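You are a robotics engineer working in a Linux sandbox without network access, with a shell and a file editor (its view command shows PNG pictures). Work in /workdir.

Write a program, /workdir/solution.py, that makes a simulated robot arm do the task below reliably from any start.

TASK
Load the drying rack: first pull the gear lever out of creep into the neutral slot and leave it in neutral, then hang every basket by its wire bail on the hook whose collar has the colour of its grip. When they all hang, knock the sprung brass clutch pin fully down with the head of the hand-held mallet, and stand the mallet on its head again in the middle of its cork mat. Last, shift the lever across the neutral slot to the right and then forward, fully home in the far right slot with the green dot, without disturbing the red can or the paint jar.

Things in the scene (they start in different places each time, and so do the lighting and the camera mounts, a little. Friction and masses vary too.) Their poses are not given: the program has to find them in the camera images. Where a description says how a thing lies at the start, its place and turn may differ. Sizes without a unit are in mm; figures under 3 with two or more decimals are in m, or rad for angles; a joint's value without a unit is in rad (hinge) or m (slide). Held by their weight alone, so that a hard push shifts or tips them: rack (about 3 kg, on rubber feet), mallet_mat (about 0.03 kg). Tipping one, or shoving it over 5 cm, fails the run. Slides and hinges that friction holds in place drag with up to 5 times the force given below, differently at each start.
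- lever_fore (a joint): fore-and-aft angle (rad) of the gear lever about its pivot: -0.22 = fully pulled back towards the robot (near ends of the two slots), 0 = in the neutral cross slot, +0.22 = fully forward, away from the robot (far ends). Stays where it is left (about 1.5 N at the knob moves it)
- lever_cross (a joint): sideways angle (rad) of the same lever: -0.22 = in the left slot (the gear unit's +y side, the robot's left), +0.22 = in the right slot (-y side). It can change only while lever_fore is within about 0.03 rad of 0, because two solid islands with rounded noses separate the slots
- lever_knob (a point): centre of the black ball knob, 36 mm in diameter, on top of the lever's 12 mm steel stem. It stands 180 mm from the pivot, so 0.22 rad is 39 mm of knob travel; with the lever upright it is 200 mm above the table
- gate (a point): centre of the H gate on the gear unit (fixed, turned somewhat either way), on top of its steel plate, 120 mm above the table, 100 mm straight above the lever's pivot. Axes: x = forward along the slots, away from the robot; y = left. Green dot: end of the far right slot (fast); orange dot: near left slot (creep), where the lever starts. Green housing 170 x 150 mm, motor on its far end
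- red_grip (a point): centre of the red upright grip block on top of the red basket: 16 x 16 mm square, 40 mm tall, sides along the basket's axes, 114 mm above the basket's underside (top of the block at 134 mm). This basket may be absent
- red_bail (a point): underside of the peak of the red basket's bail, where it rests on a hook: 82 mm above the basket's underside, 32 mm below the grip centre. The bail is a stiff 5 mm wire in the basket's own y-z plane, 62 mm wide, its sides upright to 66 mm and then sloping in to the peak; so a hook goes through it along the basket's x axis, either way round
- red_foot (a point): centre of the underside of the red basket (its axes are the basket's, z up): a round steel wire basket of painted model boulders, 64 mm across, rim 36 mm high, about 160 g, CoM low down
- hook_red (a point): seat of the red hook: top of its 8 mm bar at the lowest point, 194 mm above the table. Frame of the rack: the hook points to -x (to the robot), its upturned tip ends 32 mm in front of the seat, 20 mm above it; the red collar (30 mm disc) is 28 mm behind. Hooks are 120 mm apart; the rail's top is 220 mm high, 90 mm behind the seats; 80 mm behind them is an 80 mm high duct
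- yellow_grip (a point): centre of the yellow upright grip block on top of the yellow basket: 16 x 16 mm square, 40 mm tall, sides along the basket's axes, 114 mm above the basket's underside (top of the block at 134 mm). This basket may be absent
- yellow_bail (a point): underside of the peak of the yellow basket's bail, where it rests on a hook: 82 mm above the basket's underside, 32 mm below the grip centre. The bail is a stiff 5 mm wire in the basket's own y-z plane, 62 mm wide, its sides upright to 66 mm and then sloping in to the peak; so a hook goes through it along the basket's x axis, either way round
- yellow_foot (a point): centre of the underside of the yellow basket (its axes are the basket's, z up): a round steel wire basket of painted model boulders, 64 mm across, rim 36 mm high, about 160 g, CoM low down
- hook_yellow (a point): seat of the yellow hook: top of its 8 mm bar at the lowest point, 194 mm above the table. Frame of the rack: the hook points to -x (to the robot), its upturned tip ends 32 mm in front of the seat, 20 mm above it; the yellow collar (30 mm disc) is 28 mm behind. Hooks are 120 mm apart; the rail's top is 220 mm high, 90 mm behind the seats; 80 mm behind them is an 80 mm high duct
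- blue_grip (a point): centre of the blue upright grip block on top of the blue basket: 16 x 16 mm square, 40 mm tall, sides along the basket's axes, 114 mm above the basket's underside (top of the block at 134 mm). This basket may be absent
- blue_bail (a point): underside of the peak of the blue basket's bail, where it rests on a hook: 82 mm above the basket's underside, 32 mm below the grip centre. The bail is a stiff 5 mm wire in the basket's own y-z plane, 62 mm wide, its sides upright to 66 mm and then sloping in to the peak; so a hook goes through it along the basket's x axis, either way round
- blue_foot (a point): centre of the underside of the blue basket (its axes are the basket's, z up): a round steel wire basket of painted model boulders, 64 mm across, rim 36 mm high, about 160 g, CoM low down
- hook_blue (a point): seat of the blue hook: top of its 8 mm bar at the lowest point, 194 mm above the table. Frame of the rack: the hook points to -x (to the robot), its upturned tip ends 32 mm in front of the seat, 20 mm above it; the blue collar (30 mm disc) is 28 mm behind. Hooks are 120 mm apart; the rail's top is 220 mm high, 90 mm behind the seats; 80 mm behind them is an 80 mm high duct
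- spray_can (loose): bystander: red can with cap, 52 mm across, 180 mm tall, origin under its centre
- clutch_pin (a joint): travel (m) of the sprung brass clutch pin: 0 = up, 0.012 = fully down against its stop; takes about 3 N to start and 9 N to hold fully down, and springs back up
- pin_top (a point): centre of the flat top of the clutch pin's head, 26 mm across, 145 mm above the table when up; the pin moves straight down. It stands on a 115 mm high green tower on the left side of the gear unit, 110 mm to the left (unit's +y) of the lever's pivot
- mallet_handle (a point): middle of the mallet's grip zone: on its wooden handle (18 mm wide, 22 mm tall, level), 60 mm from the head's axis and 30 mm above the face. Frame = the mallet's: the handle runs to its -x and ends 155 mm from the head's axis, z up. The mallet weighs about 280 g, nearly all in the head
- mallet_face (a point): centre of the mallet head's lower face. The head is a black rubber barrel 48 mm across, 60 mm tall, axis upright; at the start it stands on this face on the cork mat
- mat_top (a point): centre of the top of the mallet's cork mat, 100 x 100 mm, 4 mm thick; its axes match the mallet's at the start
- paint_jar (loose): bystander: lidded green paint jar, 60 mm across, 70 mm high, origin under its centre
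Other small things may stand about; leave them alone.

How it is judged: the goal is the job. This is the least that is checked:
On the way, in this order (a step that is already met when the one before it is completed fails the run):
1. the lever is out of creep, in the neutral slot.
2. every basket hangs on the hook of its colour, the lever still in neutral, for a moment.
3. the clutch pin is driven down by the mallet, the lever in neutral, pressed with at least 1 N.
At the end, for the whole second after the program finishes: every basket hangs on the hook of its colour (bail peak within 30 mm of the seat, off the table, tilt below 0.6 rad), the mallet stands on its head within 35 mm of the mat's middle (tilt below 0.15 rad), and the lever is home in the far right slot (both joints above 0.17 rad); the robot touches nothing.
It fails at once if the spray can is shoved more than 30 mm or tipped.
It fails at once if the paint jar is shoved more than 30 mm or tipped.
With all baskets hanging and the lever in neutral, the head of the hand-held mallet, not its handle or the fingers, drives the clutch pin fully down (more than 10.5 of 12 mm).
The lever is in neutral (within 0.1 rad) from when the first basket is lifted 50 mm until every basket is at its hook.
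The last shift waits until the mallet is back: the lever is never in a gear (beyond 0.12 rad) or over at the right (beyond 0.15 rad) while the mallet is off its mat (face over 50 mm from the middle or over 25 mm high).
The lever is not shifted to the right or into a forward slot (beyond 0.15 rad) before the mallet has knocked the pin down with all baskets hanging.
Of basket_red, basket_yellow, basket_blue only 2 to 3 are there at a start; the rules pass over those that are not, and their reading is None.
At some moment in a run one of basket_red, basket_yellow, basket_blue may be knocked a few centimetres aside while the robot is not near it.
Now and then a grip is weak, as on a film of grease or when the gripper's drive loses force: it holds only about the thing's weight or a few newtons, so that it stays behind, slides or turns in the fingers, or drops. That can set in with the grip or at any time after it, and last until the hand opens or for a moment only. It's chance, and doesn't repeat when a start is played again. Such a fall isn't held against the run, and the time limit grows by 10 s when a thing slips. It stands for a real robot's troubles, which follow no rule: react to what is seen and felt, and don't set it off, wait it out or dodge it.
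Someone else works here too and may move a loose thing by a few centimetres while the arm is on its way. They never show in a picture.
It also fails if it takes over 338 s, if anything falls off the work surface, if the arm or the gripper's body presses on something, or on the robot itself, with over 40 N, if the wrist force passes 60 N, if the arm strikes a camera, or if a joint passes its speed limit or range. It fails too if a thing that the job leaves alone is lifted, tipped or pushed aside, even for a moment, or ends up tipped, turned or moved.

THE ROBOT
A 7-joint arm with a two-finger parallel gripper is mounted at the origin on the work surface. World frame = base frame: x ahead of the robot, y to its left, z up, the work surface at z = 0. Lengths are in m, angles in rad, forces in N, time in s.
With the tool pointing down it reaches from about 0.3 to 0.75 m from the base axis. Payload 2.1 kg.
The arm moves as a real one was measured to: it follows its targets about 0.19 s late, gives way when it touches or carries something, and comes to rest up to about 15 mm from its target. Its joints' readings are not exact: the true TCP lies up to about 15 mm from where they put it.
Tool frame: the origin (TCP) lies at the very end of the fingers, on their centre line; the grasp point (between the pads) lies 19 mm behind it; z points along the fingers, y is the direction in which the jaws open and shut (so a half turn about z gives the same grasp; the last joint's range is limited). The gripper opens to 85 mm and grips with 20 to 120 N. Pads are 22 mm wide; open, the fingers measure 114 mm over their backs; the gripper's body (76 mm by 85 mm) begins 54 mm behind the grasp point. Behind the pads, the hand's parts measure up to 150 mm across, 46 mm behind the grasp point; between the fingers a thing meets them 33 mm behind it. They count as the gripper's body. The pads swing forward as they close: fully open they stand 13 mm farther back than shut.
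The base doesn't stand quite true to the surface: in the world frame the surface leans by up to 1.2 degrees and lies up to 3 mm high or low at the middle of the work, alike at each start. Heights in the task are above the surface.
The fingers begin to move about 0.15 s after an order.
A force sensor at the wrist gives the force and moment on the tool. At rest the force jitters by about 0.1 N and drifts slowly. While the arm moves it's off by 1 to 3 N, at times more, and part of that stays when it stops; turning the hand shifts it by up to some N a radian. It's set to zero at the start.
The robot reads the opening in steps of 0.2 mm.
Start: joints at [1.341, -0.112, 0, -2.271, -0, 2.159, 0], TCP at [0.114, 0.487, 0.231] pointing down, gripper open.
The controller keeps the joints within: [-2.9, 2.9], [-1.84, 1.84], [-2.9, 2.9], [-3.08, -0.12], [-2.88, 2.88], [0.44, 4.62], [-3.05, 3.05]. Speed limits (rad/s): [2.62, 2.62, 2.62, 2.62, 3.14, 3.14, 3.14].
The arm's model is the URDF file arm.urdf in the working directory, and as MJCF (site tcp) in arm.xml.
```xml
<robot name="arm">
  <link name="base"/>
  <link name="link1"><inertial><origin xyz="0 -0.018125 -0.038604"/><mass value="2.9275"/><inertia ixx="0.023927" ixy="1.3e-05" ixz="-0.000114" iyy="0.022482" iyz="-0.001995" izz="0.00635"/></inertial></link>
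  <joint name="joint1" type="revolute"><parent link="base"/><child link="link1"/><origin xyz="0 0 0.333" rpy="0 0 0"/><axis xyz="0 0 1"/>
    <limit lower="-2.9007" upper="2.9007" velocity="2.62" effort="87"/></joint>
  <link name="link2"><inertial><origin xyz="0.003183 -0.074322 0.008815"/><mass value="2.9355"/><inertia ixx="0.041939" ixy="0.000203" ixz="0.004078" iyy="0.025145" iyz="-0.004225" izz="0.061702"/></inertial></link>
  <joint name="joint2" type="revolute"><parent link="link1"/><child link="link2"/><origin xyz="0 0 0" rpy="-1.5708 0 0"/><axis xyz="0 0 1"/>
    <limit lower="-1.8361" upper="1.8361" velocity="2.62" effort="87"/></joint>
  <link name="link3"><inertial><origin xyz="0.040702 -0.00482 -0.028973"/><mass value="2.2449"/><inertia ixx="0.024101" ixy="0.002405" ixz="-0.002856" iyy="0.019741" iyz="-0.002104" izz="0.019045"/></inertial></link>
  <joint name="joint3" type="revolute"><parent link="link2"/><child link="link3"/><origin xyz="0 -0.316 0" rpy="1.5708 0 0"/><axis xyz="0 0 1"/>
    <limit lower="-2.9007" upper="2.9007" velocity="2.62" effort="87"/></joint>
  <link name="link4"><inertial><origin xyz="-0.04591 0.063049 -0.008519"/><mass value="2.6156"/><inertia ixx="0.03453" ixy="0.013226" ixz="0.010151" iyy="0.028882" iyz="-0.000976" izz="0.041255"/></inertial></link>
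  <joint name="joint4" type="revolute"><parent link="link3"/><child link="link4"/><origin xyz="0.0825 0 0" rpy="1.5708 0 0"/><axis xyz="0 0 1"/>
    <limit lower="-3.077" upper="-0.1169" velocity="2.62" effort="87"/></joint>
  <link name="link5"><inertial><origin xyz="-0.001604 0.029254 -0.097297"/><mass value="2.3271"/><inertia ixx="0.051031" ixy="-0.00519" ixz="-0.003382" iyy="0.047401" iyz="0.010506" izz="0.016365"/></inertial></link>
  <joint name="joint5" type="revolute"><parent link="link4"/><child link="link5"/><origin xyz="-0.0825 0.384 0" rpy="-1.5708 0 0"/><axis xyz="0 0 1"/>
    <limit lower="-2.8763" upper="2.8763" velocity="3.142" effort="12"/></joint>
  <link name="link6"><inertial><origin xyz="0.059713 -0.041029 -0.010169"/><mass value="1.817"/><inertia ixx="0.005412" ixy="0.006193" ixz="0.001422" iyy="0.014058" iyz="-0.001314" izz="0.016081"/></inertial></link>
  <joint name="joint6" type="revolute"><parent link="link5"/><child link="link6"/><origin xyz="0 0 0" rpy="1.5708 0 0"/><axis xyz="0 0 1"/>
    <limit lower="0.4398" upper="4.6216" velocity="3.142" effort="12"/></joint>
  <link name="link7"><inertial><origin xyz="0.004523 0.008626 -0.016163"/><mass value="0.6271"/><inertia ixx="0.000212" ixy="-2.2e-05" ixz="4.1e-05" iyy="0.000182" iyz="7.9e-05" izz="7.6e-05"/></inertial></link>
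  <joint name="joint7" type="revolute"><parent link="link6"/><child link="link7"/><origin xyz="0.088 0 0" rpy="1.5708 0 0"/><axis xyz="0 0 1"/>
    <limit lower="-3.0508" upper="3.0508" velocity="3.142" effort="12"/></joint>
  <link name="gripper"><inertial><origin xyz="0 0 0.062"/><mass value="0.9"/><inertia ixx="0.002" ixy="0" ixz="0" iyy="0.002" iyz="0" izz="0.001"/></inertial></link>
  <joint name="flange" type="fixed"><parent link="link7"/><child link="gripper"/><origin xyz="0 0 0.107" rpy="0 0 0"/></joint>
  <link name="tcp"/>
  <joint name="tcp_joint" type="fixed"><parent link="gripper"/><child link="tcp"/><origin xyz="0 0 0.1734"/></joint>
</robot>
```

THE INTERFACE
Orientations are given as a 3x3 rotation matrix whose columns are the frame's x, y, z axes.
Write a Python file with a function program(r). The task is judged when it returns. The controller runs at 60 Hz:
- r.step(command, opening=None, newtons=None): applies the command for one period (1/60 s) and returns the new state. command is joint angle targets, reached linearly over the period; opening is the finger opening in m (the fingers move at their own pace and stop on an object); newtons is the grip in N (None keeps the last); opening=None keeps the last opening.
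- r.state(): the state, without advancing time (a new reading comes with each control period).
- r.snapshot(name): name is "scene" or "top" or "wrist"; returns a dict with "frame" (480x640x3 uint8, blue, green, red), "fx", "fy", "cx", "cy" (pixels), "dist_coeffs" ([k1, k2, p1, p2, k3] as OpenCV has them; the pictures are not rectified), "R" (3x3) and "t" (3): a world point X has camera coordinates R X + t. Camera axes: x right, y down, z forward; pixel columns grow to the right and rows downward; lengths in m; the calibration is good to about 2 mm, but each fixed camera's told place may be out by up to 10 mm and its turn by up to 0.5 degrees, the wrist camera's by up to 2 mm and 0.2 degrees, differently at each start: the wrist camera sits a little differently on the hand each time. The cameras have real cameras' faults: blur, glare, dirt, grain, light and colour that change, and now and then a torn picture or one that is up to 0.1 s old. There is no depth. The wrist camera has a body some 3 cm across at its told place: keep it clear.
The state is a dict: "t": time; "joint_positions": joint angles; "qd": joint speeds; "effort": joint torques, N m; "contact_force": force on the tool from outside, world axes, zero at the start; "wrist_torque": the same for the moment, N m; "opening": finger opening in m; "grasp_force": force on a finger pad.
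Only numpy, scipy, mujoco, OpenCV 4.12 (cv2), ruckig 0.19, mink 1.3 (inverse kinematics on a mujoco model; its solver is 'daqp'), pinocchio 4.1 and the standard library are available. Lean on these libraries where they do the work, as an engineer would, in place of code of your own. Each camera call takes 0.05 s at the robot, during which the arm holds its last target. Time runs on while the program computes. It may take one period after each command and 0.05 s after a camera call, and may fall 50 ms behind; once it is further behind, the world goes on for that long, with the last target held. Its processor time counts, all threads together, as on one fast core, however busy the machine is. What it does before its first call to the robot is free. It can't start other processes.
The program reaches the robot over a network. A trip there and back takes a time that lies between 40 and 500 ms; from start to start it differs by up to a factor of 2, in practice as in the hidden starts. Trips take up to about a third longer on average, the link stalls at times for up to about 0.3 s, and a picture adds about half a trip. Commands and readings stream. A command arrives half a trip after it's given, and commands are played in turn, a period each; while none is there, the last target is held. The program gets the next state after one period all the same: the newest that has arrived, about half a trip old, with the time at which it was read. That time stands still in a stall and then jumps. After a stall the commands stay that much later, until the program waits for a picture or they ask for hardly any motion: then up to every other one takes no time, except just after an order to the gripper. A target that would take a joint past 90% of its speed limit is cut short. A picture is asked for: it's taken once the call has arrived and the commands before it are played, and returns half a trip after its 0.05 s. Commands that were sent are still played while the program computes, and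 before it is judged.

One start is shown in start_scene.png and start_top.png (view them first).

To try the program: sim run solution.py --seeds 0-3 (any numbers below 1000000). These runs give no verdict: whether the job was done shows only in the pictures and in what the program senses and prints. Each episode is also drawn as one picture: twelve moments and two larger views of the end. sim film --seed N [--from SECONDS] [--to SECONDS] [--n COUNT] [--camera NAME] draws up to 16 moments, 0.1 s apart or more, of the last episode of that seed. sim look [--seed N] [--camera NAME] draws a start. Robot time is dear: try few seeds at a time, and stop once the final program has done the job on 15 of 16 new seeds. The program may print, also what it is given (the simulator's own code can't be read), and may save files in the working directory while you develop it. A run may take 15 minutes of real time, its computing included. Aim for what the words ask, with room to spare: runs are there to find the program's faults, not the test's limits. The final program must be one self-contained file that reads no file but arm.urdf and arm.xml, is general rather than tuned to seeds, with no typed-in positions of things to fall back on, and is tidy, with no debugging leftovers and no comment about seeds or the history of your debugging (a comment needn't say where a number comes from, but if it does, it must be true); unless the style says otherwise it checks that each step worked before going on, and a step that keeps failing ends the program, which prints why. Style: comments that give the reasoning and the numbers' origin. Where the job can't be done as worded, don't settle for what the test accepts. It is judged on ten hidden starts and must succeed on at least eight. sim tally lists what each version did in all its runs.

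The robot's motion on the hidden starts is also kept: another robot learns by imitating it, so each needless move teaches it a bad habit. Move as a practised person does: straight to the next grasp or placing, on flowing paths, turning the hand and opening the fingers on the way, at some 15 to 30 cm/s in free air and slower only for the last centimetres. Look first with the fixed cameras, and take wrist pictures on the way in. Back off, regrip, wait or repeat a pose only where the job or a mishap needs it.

View /workdir/start_scene.png

View /workdir/start_top.png

```bash
cd /workdir; ls -la; cat arm.xml; sim --help; sim run --help; sim look --help; sim film --help; nproc; free -g; python -V
```

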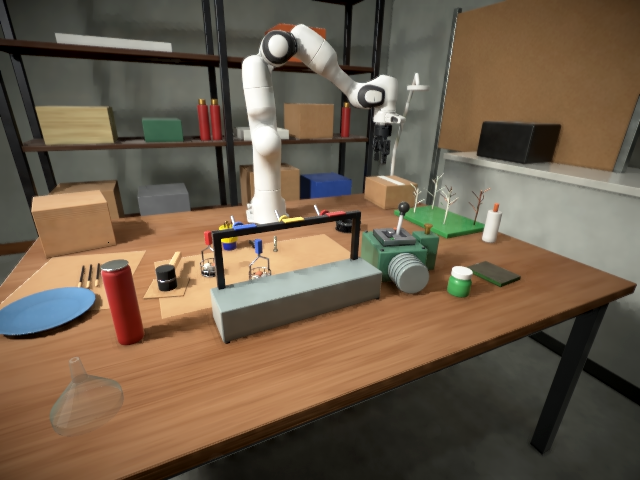

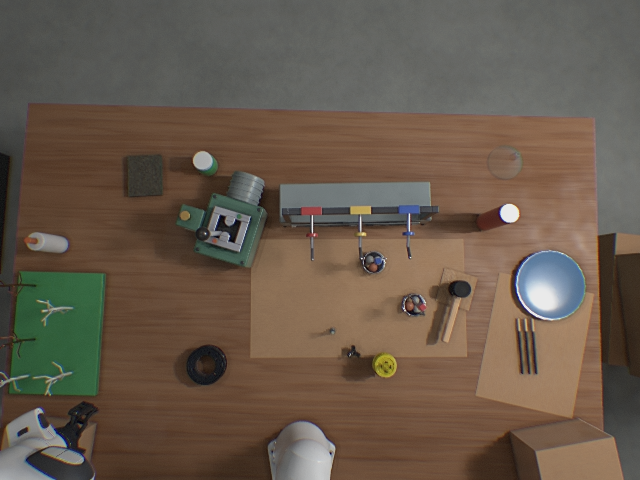

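```text
total 716
drwxr-xr-x  3 agent agent   4096 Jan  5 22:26 .
drwxr-xr-x 23 root  root    4096 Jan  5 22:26 ..
-rw-r--r--  1 agent agent   3548 Jan  1  1970 arm.urdf
-rw-r--r--  1 agent agent   2518 Jan  1  1970 arm.xml
drwxr-xr-x  2 agent agent   4096 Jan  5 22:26 pics
-rw-r--r--  1 agent agent 331077 Jan  1  1970 start_scene.png
-rw-r--r--  1 agent agent 377335 Jan  1  1970 start_top.png
<mujoco model="arm">
  <compiler angle="radian" eulerseq="XYZ"/>
  <worldbody>
    <body name="link1" pos="0 0 0.333" euler="0 0 0">
      <joint name="joint1" axis="0 0 1" range="-2.9007 2.9007" armature="0.175"/>
      <inertial pos="0 -0.018125 -0.038604" mass="2.9275" fullinertia="0.023927 0.022482 0.00635 1.3e-05 -0.000114 -0.001995"/>
      <body name="link2" pos="0 0 0" euler="-1.5708 0 0">
        <joint name="joint2" axis="0 0 1" range="-1.8361 1.8361" armature="0.14"/>
        <inertial pos="0.003183 -0.074322 0.008815" mass="2.9355" fullinertia="0.041939 0.025145 0.061702 0.000203 0.004078 -0.004225"/>
        <body name="link3" pos="0 -0.316 0" euler="1.5708 0 0">
          <joint name="joint3" axis="0 0 1" range="-2.9007 2.9007" armature="0.111"/>
          <inertial pos="0.040702 -0.00482 -0.028973" mass="2.2449" fullinertia="0.024101 0.019741 0.019045 0.002405 -0.002856 -0.002104"/>
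          <body name="link4" pos="0.0825 0 0" euler="1.5708 0 0">
            <joint name="joint4" axis="0 0 1" range="-3.077 -0.1169" armature="0.136"/>
            <inertial pos="-0.04591 0.063049 -0.008519" mass="2.6156" fullinertia="0.03453 0.028882 0.041255 0.013226 0.010151 -0.000976"/>
            <body name="link5" pos="-0.0825 0.384 0" euler="-1.5708 0 0">
              <joint name="joint5" axis="0 0 1" range="-2.8763 2.8763" armature="0.0451"/>
              <inertial pos="-0.001604 0.029254 -0.097297" mass="2.3271" fullinertia="0.051031 0.047401 0.016365 -0.00519 -0.003382 0.010506"/>
              <body name="link6" pos="0 0 0" euler="1.5708 0 0">
                <joint name="joint6" axis="0 0 1" range="0.4398 4.6216" armature="0.0313"/>
                <inertial pos="0.059713 -0.041029 -0.010169" mass="1.817" fullinertia="0.005412 0.014058 0.016081 0.006193 0.001422 -0.001314"/>
                <body name="link7" pos="0.088 0 0" euler="1.5708 0 0">
                  <joint name="joint7" axis="0 0 1" range="-3.0508 3.0508" armature="0.0281"/>
                  <inertial pos="0.004523 0.008626 -0.016163" mass="0.6271" fullinertia="0.000212 0.000182 7.6e-05 -2.2e-05 4.1e-05 7.9e-05"/>
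                  <body name="gripper" pos="0 0 0.107" euler="0 0 0">
                    <inertial pos="0 0 0.062" mass="0.9" diaginertia="0.002 0.002 0.001"/>
                    <site name="tcp" pos="0 0 0.1734"/>
                  </body>
                </body>
              </body>
            </body>
          </body>
        </body>
      </body>
    </body>
  </worldbody>
</mujoco>usage: sim [-h] {run,look,film,tally} ...

positional arguments:
  {run,look,film,tally}

options:
  -h, --help            show this help message and exit
usage: sim run [-h] [--seeds SEEDS] [--film] program

positional arguments:
  program

options:
  -h, --help     show this help message and exit
  --seeds SEEDS
  --film
usage: sim look [-h] [--seed SEED] [--camera CAMERA]

options:
  -h, --help       show this help message and exit
  --seed SEED
  --camera CAMERA
usage: sim film [-h] [--seed SEED] [--from START] [--to STOP] [--n N]
                [--camera CAMERA]

options:
  -h, --help       show this help message and exit
  --seed SEED
  --from START
  --to STOP
  --n N
  --camera CAMERA
4
               total        used        free      shared  buff/cache   available
Mem:               7           0           6           0           0           7
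Swap:              0           0           0
Python 3.13.15
```

```bash
cd /workdir; for s in 0 1 2 3 4 5 6 7; do sim look --seed $s --camera top; done; sim look --seed 0; sim look --seed 0 --camera wrist; ls pics; sim tally; python -c "import matplotlib"; pip list 2>/dev/null
```

```text
picture: /workdir/pics/look_1.png
picture: /workdir/pics/look_2.png
picture: /workdir/pics/look_3.png
picture: /workdir/pics/look_4.png
picture: /workdir/pics/look_5.png
picture: /workdir/pics/look_6.png
picture: /workdir/pics/look_7.png
picture: /workdir/pics/look_8.png
picture: /workdir/pics/look_9.png
picture: /workdir/pics/look_10.png
look_1.png
look_10.png
look_2.png
look_3.png
look_4.png
look_5.png
look_6.png
look_7.png
look_8.png
look_9.png
no runs yet
Traceback (most recent call last):
  File "<string>", line 1, in <module>
    import matplotlib
ModuleNotFoundError: No module named 'matplotlib'
```

```bash
cd /workdir; python -c "
import cv2,numpy as np
I=[cv2.imread(f'pics/look_{i}.png') for i in range(1,11)]
print([i.shape for i in I])
cv2.imwrite('m1.png',np.vstack([np.hstack(I[0:2]),np.hstack(I[2:4])]))
cv2.imwrite('m2.png',np.vstack([np.hstack(I[4:6]),np.hstack(I[6:8])]))
"
```

View /workdir/m1.png

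View /workdir/m2.png

View /workdir/pics/look_10.png

```text
[(480, 640, 3), (480, 640, 3), (480, 640, 3), (480, 640, 3), (480, 640, 3), (480, 640, 3), (480, 640, 3), (480, 640, 3), (480, 640, 3), (480, 640, 3)]
```

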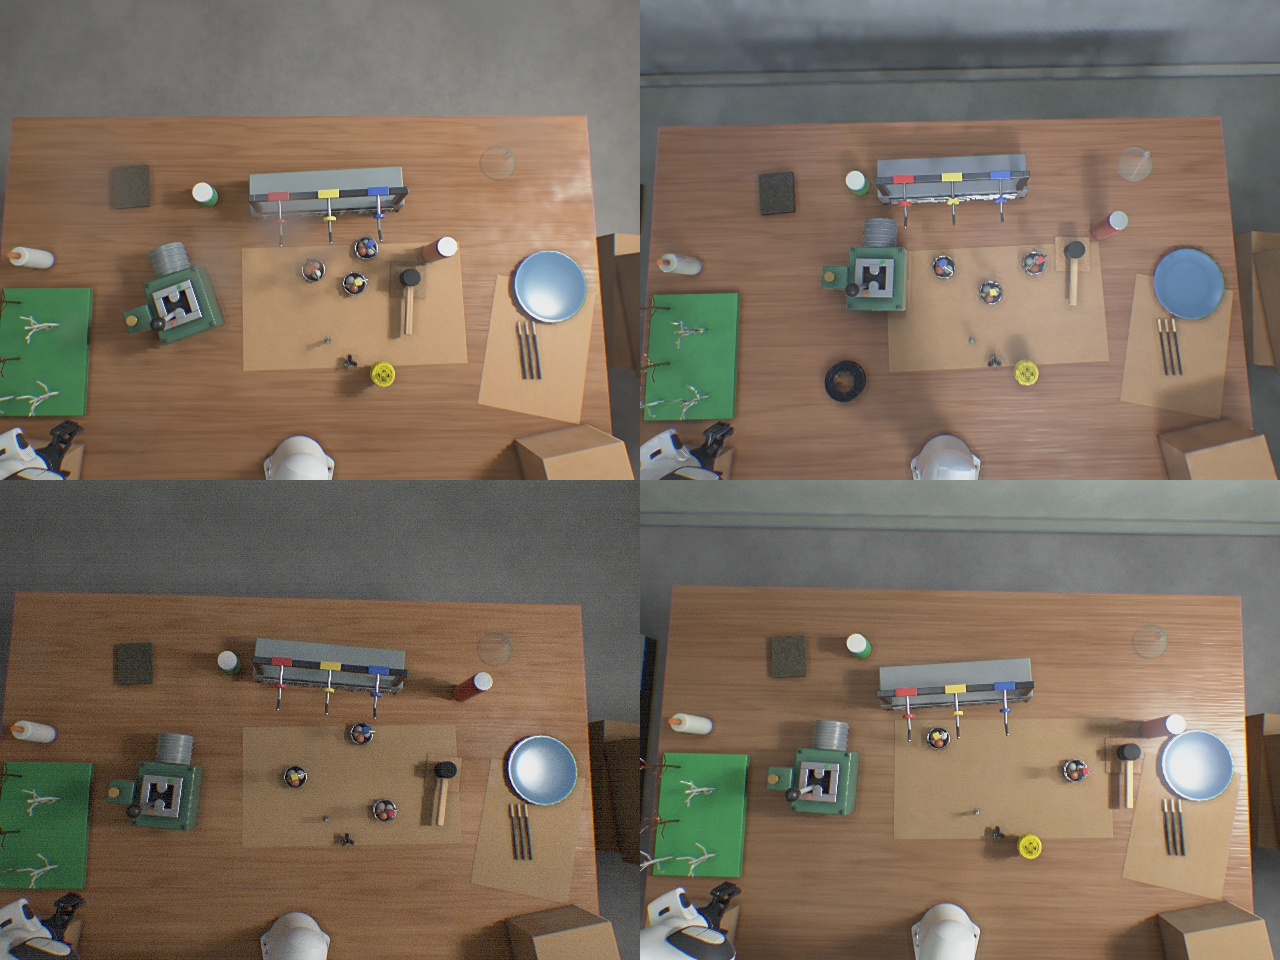

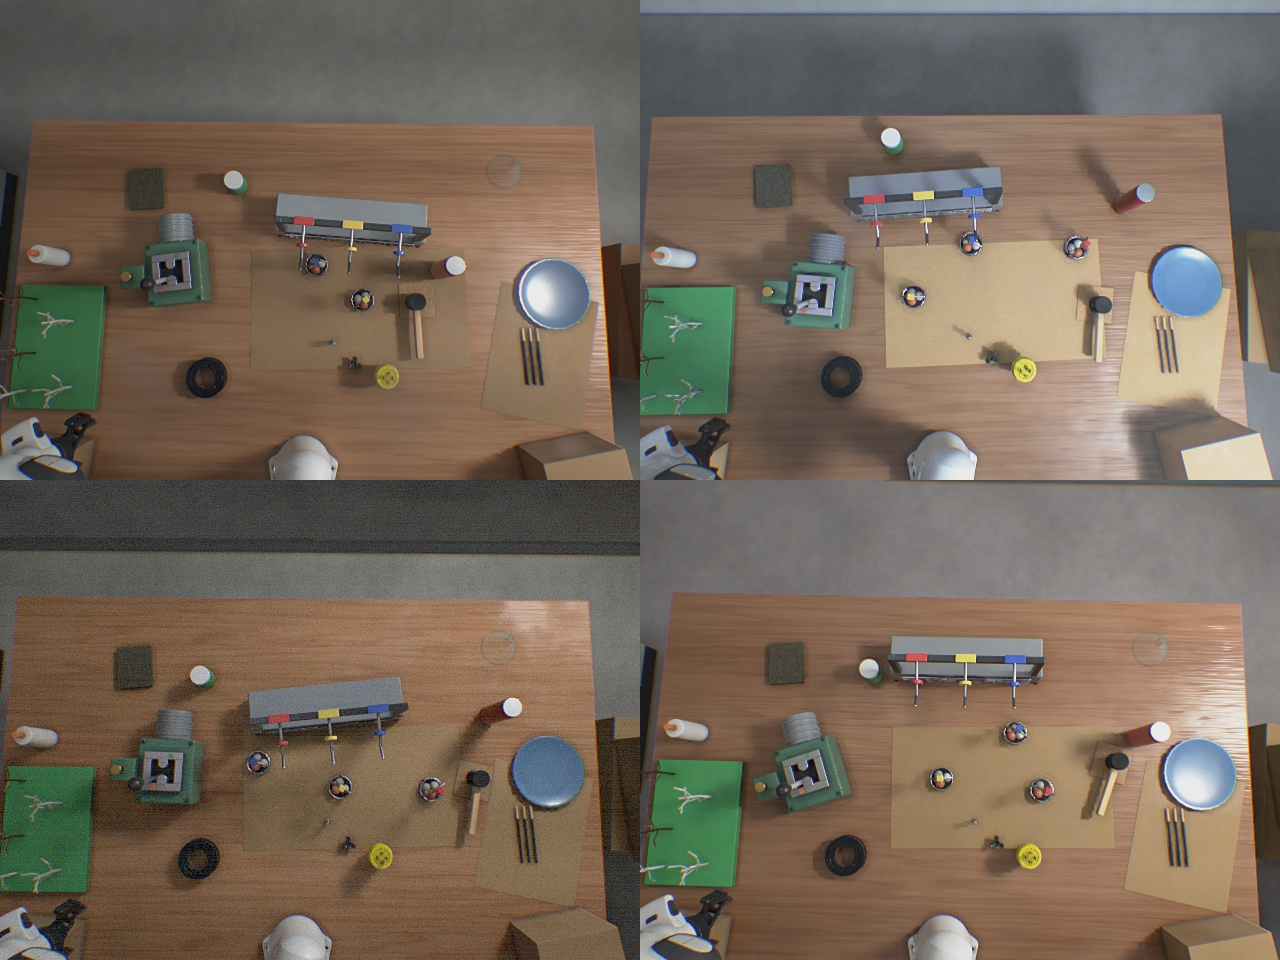

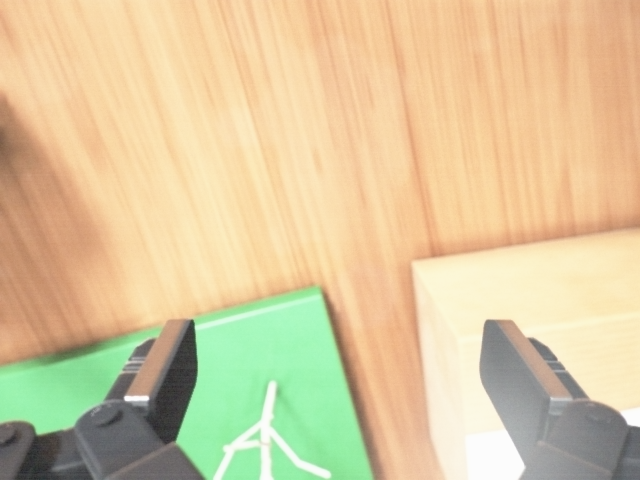

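```bash
cd /workdir; mkdir -p dev data; cat > dev/grab.py <<'E'
import numpy as np, pickle, time, os
def program(r):
    out=[]
    s=r.state(); print(s)
    for n in ['top','scene','wrist','top','scene','top']:
        t0=r.state()['t']; p=r.snapshot(n); p['name']=n; p['state']=r.state(); out.append(p)
        print(n,t0,r.state()['t'])
    np.set_printoptions(precision=4,suppress=True)
    for p in out[:3]:
        R=np.array(p['R']); print(p['name'],p['fx'],p['fy'],p['cx'],p['cy'],p['dist_coeffs'],-R.T@p['t'],R, list(p))
    k=len(os.listdir('/workdir/data'))
    f='/workdir/data/still_%d.pkl'%int(abs(out[0]['t'][0])*1e7); print(f)
    pickle.dump(out,open(f,'wb'))
E
time sim run dev/grab.py --seeds 0-3; ls data pics
```

```text
seed 0: ran (3.4 s)
  peaks (forces smoothed over 0.04 s; joint_speed as a share of its limit): {'wrist_N': 0.04, 'joint_speed': 0.0}
  printed:
    {'t': 0.0, 'joint_positions': array([ 1.34098262e+00, -1.12504166e-01, -1.19583002e-04, -2.27003032e+00,
            1.48338344e-07,  2.15918774e+00,  2.90961016e-05]), 'qd': array([-0.00103888, -0.0009758 , -0.00114289, -0.00080723,  0.00037382,
            0.00163644,  0.00036541]), 'effort': array([ 2.88767906e-01, -2.64927951e+01,  2.61327097e-01,  2.26130851e+01,
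            6.63492096e-01,  2.32020622e+00,  6.52848558e-03]), 'contact_force': array([0., 0., 0.]), 'wrist_torque': array([-0.00248049, -0.00160448, -0.00373106]), 'grasp_force': 0.0, 'opening': 0.08543200000000001}
    top 0.0 0.2417
    scene 0.2417 0.6
    wrist 0.6 0.9417
    top 0.9417 1.2917
    scene 1.2917 1.6333
    top 1.6333 1.975
    top 461.3933333333333 461.3933333333333 319.5 239.5 [-0.  0.  0.  0.  0.] [ 0.4336 -0.0462  1.3075] [[-0.0102 -0.9999  0.0068]
     [-0.9909  0.0092 -0.1343]
     [ 0.1342 -0.0081 -0.9909]] ['frame', 'fx', 'fy', 'cx', 'cy', 'dist_coeffs', 'R', 't', 'name', 'state']
    scene 336.7111111111111 336.7111111111111 319.5 239.5 [ 0.003  -0.0001  0.      0.      0.    ] [ 1.347  -0.4097  0.4981] [[ 0.4296  0.903   0.0056]
     [ 0.3598 -0.1654 -0.9182]
     [-0.8283  0.3965 -0.396 ]] ['frame', 'fx', 'fy', 'cx', 'cy', 'dist_coeffs', 'R', 't', 'name', 'state']
    wrist 485.0 485.0 310.5 219.0 [ 0.16 -0.22  0.    0.    0.  ] [0.1034 0.4055 0.3745] [[-0.9733  0.2294  0.0004]
     [ 0.2174  0.9219  0.3206]
     [ 0.0731  0.3121 -0.9472]] ['frame', 'fx', 'fy', 'cx', 'cy', 'dist_coeffs', 'R', 't', 'name', 'state']
    /workdir/data/still_506688.pkl
seed 1: ran (3.33 s)
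  peaks (forces smoothed over 0.04 s; joint_speed as a share of its limit): {'wrist_N': 0.04, 'joint_speed': 0.0}
  printed:
    {'t': 0.0, 'joint_positions': array([ 1.34100132e+00, -1.12487031e-01, -1.45659085e-04, -2.27004893e+00,
            5.43030573e-06,  2.15923720e+00, -7.86194603e-06]), 'qd': array([-0.00086198, -0.00052655,  0.00116504,  0.00023927,  0.00052566,
            0.00071822,  0.00071198]), 'effort': array([ 2.92883455e-01, -2.64621715e+01,  2.76048971e-01,  2.26495390e+01,
            6.90771199e-01,  2.33196782e+00,  6.04900256e-03]), 'contact_force': array([0., 0., 0.]), 'wrist_torque': array([ 0.00368184, -0.00842389,  0.00249229]), 'grasp_force': 0.0, 'opening': 0.08543200000000001}
    top 0.0 0.2417
    scene 0.2417 0.575
    wrist 0.575 0.9083
    top 0.9083 1.2417
    scene 1.2417 1.6083
    top 1.6083 1.9333
    top 461.3933333333333 461.3933333333333 319.5 239.5 [-0.  0.  0.  0.  0.] [ 0.411  -0.034   1.3251] [[-0.0198 -0.9998 -0.001 ]
     [-0.9895  0.0198 -0.1433]
     [ 0.1433 -0.0019 -0.9897]] ['frame', 'fx', 'fy', 'cx', 'cy', 'dist_coeffs', 'R', 't', 'name', 'state']
    scene 336.7111111111111 336.7111111111111 319.5 239.5 [ 0.003  -0.0001  0.      0.      0.    ] [ 1.352  -0.4302  0.4561] [[ 0.4526  0.8917  0.0107]
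     [ 0.3283 -0.1554 -0.9317]
     [-0.8291  0.4252 -0.3631]] ['frame', 'fx', 'fy', 'cx', 'cy', 'dist_coeffs', 'R', 't', 'name', 'state']
    wrist 485.0 485.0 310.5 219.0 [ 0.16 -0.22  0.    0.    0.  ] [0.1034 0.4055 0.3745] [[-0.9733  0.2294  0.0004]
     [ 0.2174  0.9219  0.3206]
     [ 0.0731  0.3121 -0.9472]] ['frame', 'fx', 'fy', 'cx', 'cy', 'dist_coeffs', 'R', 't', 'name', 'state']
    /workdir/data/still_245525.pkl
seed 2: ran (4.44 s)
  peaks (forces smoothed over 0.04 s; joint_speed as a share of its limit): {'wrist_N': 0.04, 'joint_speed': 0.0}
  printed:
    {'t': 0.0, 'joint_positions': array([ 1.34102648e+00, -1.12486391e-01, -1.33633260e-04, -2.27003206e+00,
           -1.49127165e-05,  2.15925220e+00,  4.59918075e-06]), 'qd': array([ 9.24896568e-04, -4.38992358e-05,  5.83893619e-04, -1.68913232e-03,
            3.76330708e-04,  1.00977747e-04,  3.38046641e-04]), 'effort': array([  0.28821545, -26.49028052,   0.2302796 ,  22.61275104,
             0.67188175,   2.32228459,  -0.02659577]), 'contact_force': array([0., 0., 0.]), 'wrist_torque': array([ 0.00092726,  0.00483757, -0.00263472]), 'grasp_force': 0.0, 'opening': 0.08543200000000001}
    top 0.0 0.3583
    scene 0.3583 0.8833
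    wrist 0.8833 1.4
    top 1.4 1.875
    scene 1.875 2.4833
    top 2.4833 2.9833
    top 461.3933333333333 461.3933333333333 319.5 239.5 [-0.  0.  0.  0.  0.] [ 0.4258 -0.0189  1.335 ] [[ 0.0136 -0.9994  0.0303]
     [-0.99   -0.0177 -0.1403]
     [ 0.1407 -0.0281 -0.9896]] ['frame', 'fx', 'fy', 'cx', 'cy', 'dist_coeffs', 'R', 't', 'name', 'state']
    scene 336.7111111111111 336.7111111111111 319.5 239.5 [ 0.003  -0.0001  0.      0.      0.    ] [ 1.3652 -0.4004  0.4801] [[ 0.4152  0.9095 -0.0201]
     [ 0.3478 -0.1791 -0.9203]
     [-0.8406  0.3751 -0.3907]] ['frame', 'fx', 'fy', 'cx', 'cy', 'dist_coeffs', 'R', 't', 'name', 'state']
    wrist 485.0 485.0 310.5 219.0 [ 0.16 -0.22  0.    0.    0.  ] [0.1034 0.4055 0.3745] [[-0.9733  0.2294  0.0004]
     [ 0.2174  0.9219  0.3206]
     [ 0.0731  0.3121 -0.9472]] ['frame', 'fx', 'fy', 'cx', 'cy', 'dist_coeffs', 'R', 't', 'name', 'state']
    /workdir/data/still_651865.pkl
seed 3: ran (4.05 s)
  peaks (forces smoothed over 0.04 s; joint_speed as a share of its limit): {'wrist_N': 0.04, 'joint_speed': 0.0}
  printed:
    {'t': 0.0, 'joint_positions': array([ 1.34100835e+00, -1.12489755e-01, -1.52308754e-04, -2.27003419e+00,
            3.05958878e-05,  2.15922735e+00,  1.04952057e-05]), 'qd': array([ 0.00029346,  0.00019485, -0.00037977, -0.00140748, -0.00020974,
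           -0.00093604,  0.00018029]), 'effort': array([ 3.19306368e-01, -2.64772032e+01,  2.46267836e-01,  2.25847840e+01,
            6.71085597e-01,  2.34005929e+00,  1.24402761e-02]), 'contact_force': array([0., 0., 0.]), 'wrist_torque': array([-0.00245043, -0.00340654, -0.00520919]), 'grasp_force': 0.0, 'opening': 0.08543200000000001}
    top 0.0 0.3417
    scene 0.3417 0.7917
    wrist 0.7917 1.2583
    top 1.2583 1.725
    scene 1.725 2.1583
    top 2.1583 2.6167
    top 461.3933333333333 461.3933333333333 319.5 239.5 [-0.  0.  0.  0.  0.] [ 0.4384 -0.0355  1.3353] [[ 0.0235 -0.9997  0.0006]
     [-0.9937 -0.0234 -0.1098]
     [ 0.1098  0.002  -0.994 ]] ['frame', 'fx', 'fy', 'cx', 'cy', 'dist_coeffs', 'R', 't', 'name', 'state']
    scene 336.7111111111111 336.7111111111111 319.5 239.5 [ 0.003  -0.0001  0.      0.      0.    ] [ 1.3657 -0.415   0.4817] [[ 0.4246  0.9054 -0.0075]
     [ 0.3549 -0.1741 -0.9185]
     [-0.8329  0.3873 -0.3953]] ['frame', 'fx', 'fy', 'cx', 'cy', 'dist_coeffs', 'R', 't', 'name', 'state']
    wrist 485.0 485.0 310.5 219.0 [ 0.16 -0.22  0.    0.    0.  ] [0.1034 0.4055 0.3745] [[-0.9733  0.2294  0.0004]
     [ 0.2174  0.9219  0.3206]
     [ 0.0731  0.3121 -0.9472]] ['frame', 'fx', 'fy', 'cx', 'cy', 'dist_coeffs', 'R', 't', 'name', 'state']
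    /workdir/data/still_465369.pkl
4 run
data:
still_245525.pkl
still_465369.pkl
still_506688.pkl
still_651865.pkl

pics:
look_1.png
look_10.png
look_2.png
look_3.png
look_4.png
look_5.png
look_6.png
look_7.png
look_8.png
look_9.png

real	0m6.895s
user	0m0.016s
sys	0m0.008s
```

```bash
cd /workdir; cat > dev/z.py <<'E'
import pickle,cv2,numpy as np,glob,mujoco
np.set_printoptions(precision=4,suppress=True)
fs=['data/still_506688.pkl','data/still_245525.pkl']
D=[pickle.load(open(f,'rb')) for f in fs]
d=D[1]
cv2.imwrite('m1.png',np.vstack([cv2.resize(d[0]['frame'][140:350,150:500],None,fx=4,fy=4,interpolation=cv2.INTER_CUBIC),cv2.resize(d[1]['frame'][190:340,120:470],None,fx=4,fy=4,interpolation=cv2.INTER_CUBIC)]))
m=mujoco.MjModel.from_xml_path('arm.xml');dd=mujoco.MjData(m)
dd.qpos[:]=d[2]['state']['joint_positions'];mujoco.mj_kinematics(m,dd)
R=dd.site_xmat[0].reshape(3,3);p=dd.site_xpos[0]
print(R,p)
Rc=np.array(d[2]['R']);C=-Rc.T@d[2]['t']
print(R.T@(C-p),R.T@Rc.T)
cv2.imwrite('m2.png',np.vstack([np.hstack([d[0]['frame'],d[3]['frame']]),np.hstack([d[2]['frame'],D[0][2]['frame']])]))
E
python dev/z.py
```

View /workdir/m1.png

View /workdir/m2.png

```text
[[ 0.2279  0.9737  0.0004]
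 [ 0.9737 -0.2279  0.0016]
 [ 0.0017 -0.     -1.    ]] [0.1141 0.4873 0.2321]
[-0.0818  0.0082 -0.1426] [[ 0.0015  0.9478  0.319 ]
 [-1.      0.0016  0.0001]
 [-0.0004 -0.319   0.9478]]
```

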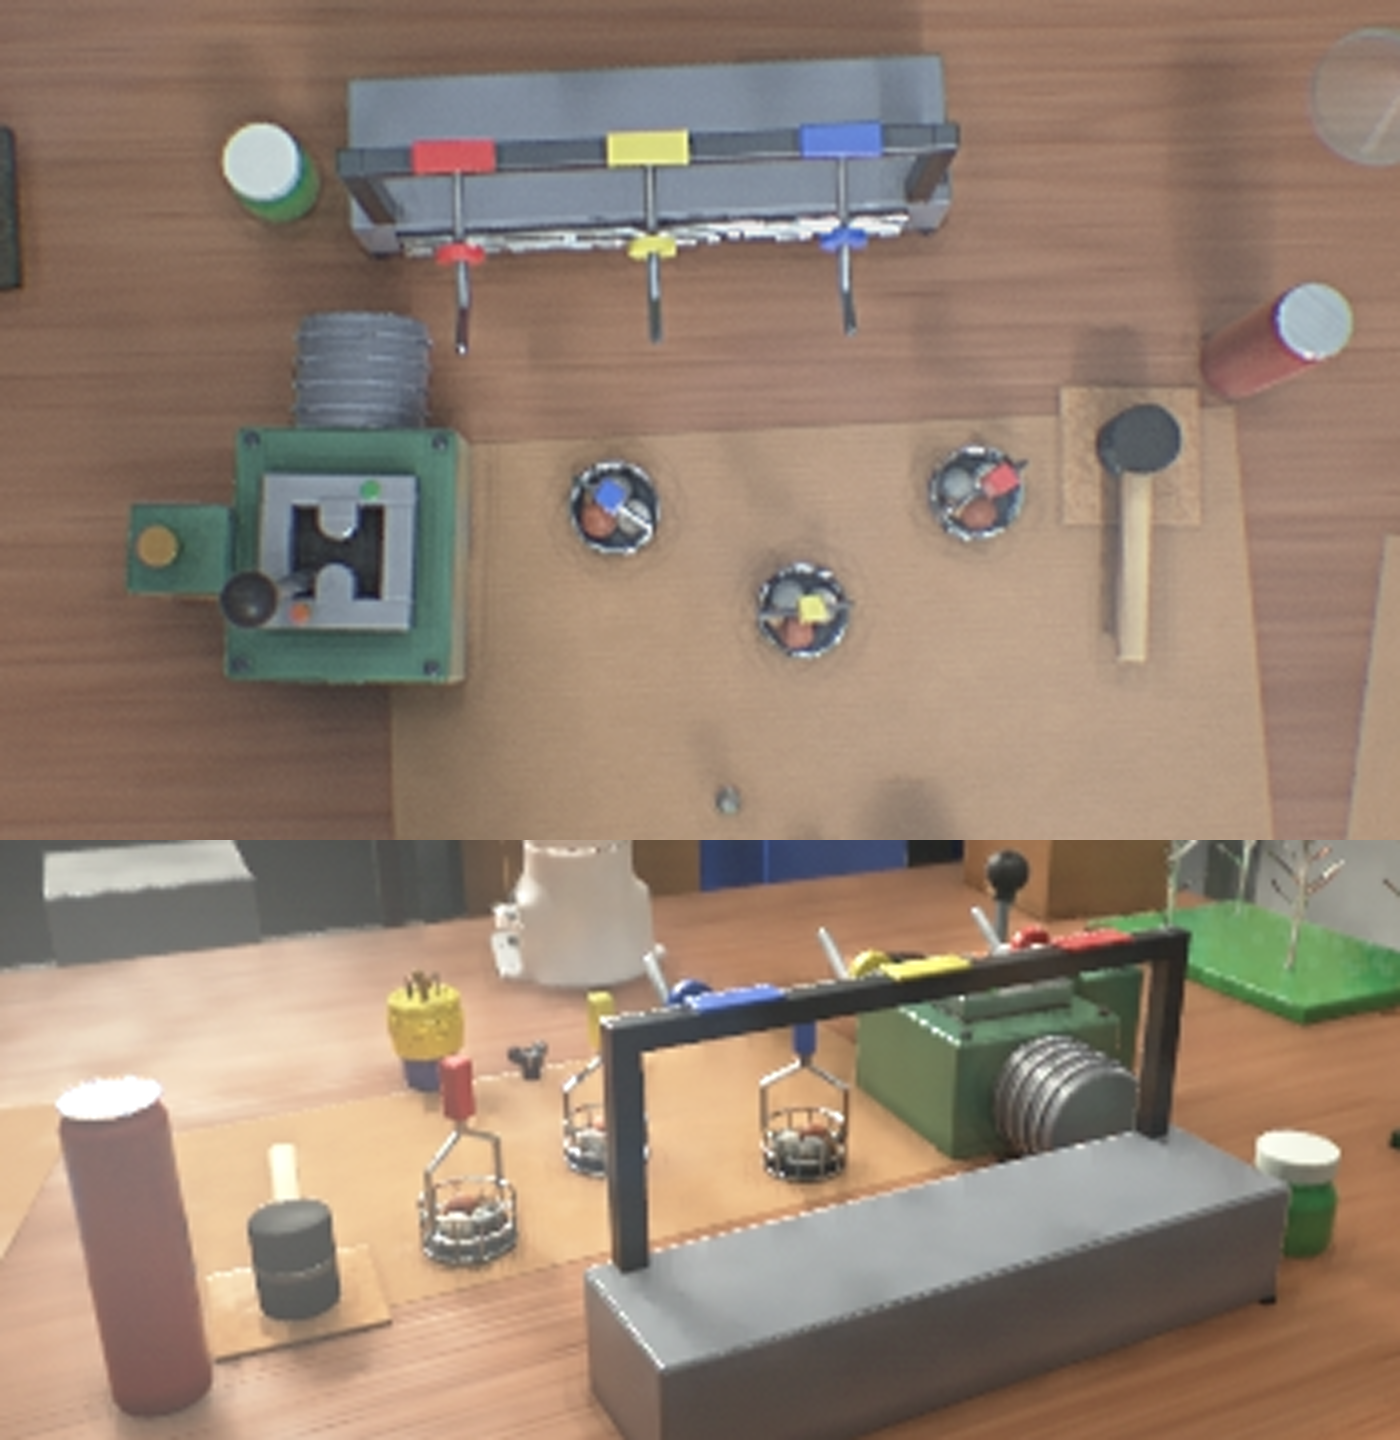

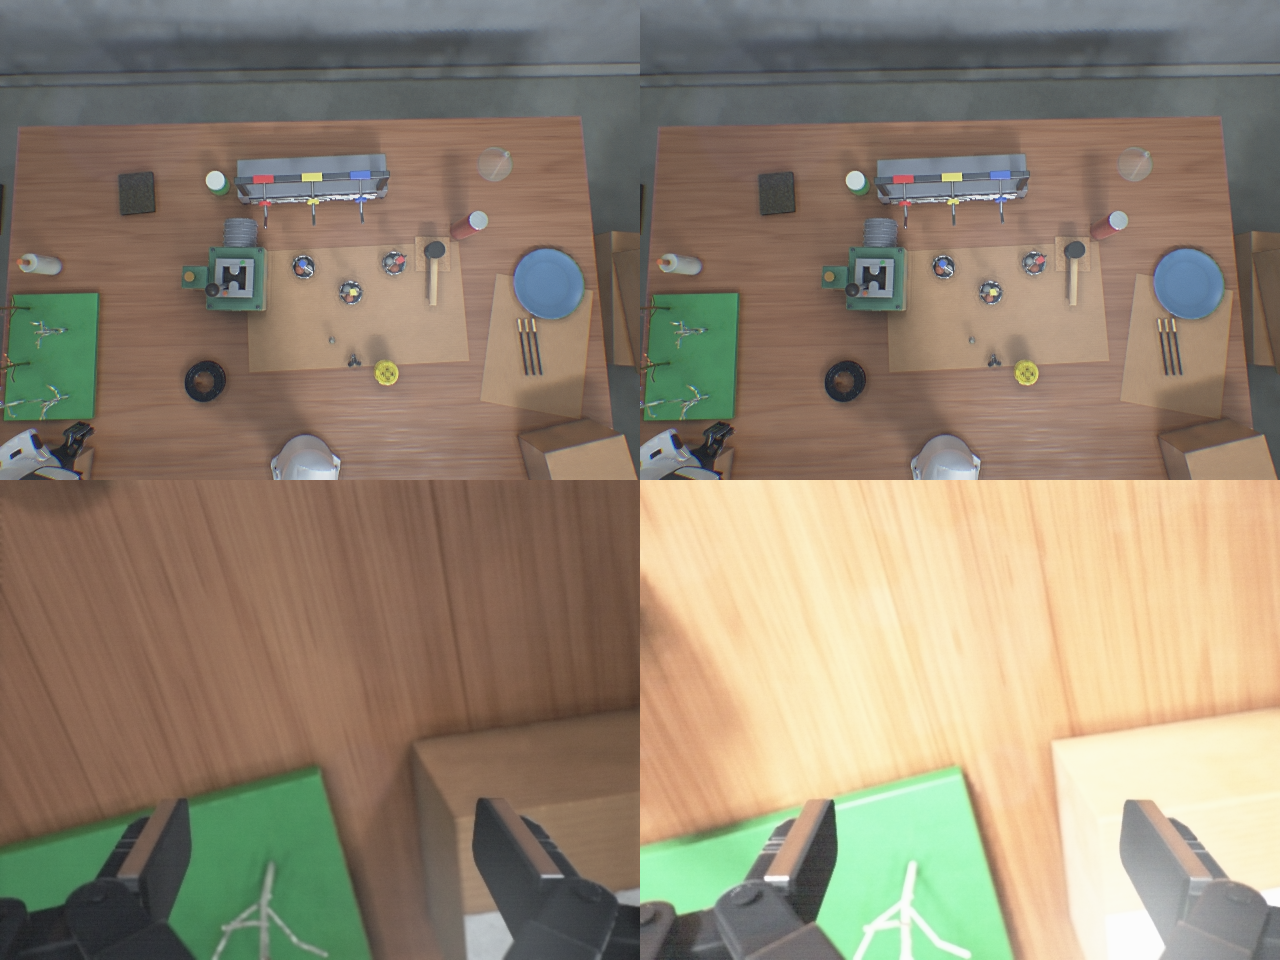

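```bash
cd /workdir; mkdir -p looks; time (for s in $(seq 0 79); do f=$(sim look --seed $s --camera top | awk '{print $2}'); mv $f looks/top_$s.png; done); python -c "
import cv2,numpy as np
I=[cv2.resize(cv2.imread(f'looks/top_{i}.png')[140:390,100:540],None,fx=1.1,fy=1.1,interpolation=cv2.INTER_CUBIC) for i in range(8,28)]
cv2.imwrite('m1.png',np.vstack([np.hstack(I[i:i+4]) for i in range(0,20,4)]))
"
```

View /workdir/m1.png

```text

real	3m16.428s
user	0m2.185s
sys	0m0.475s
```

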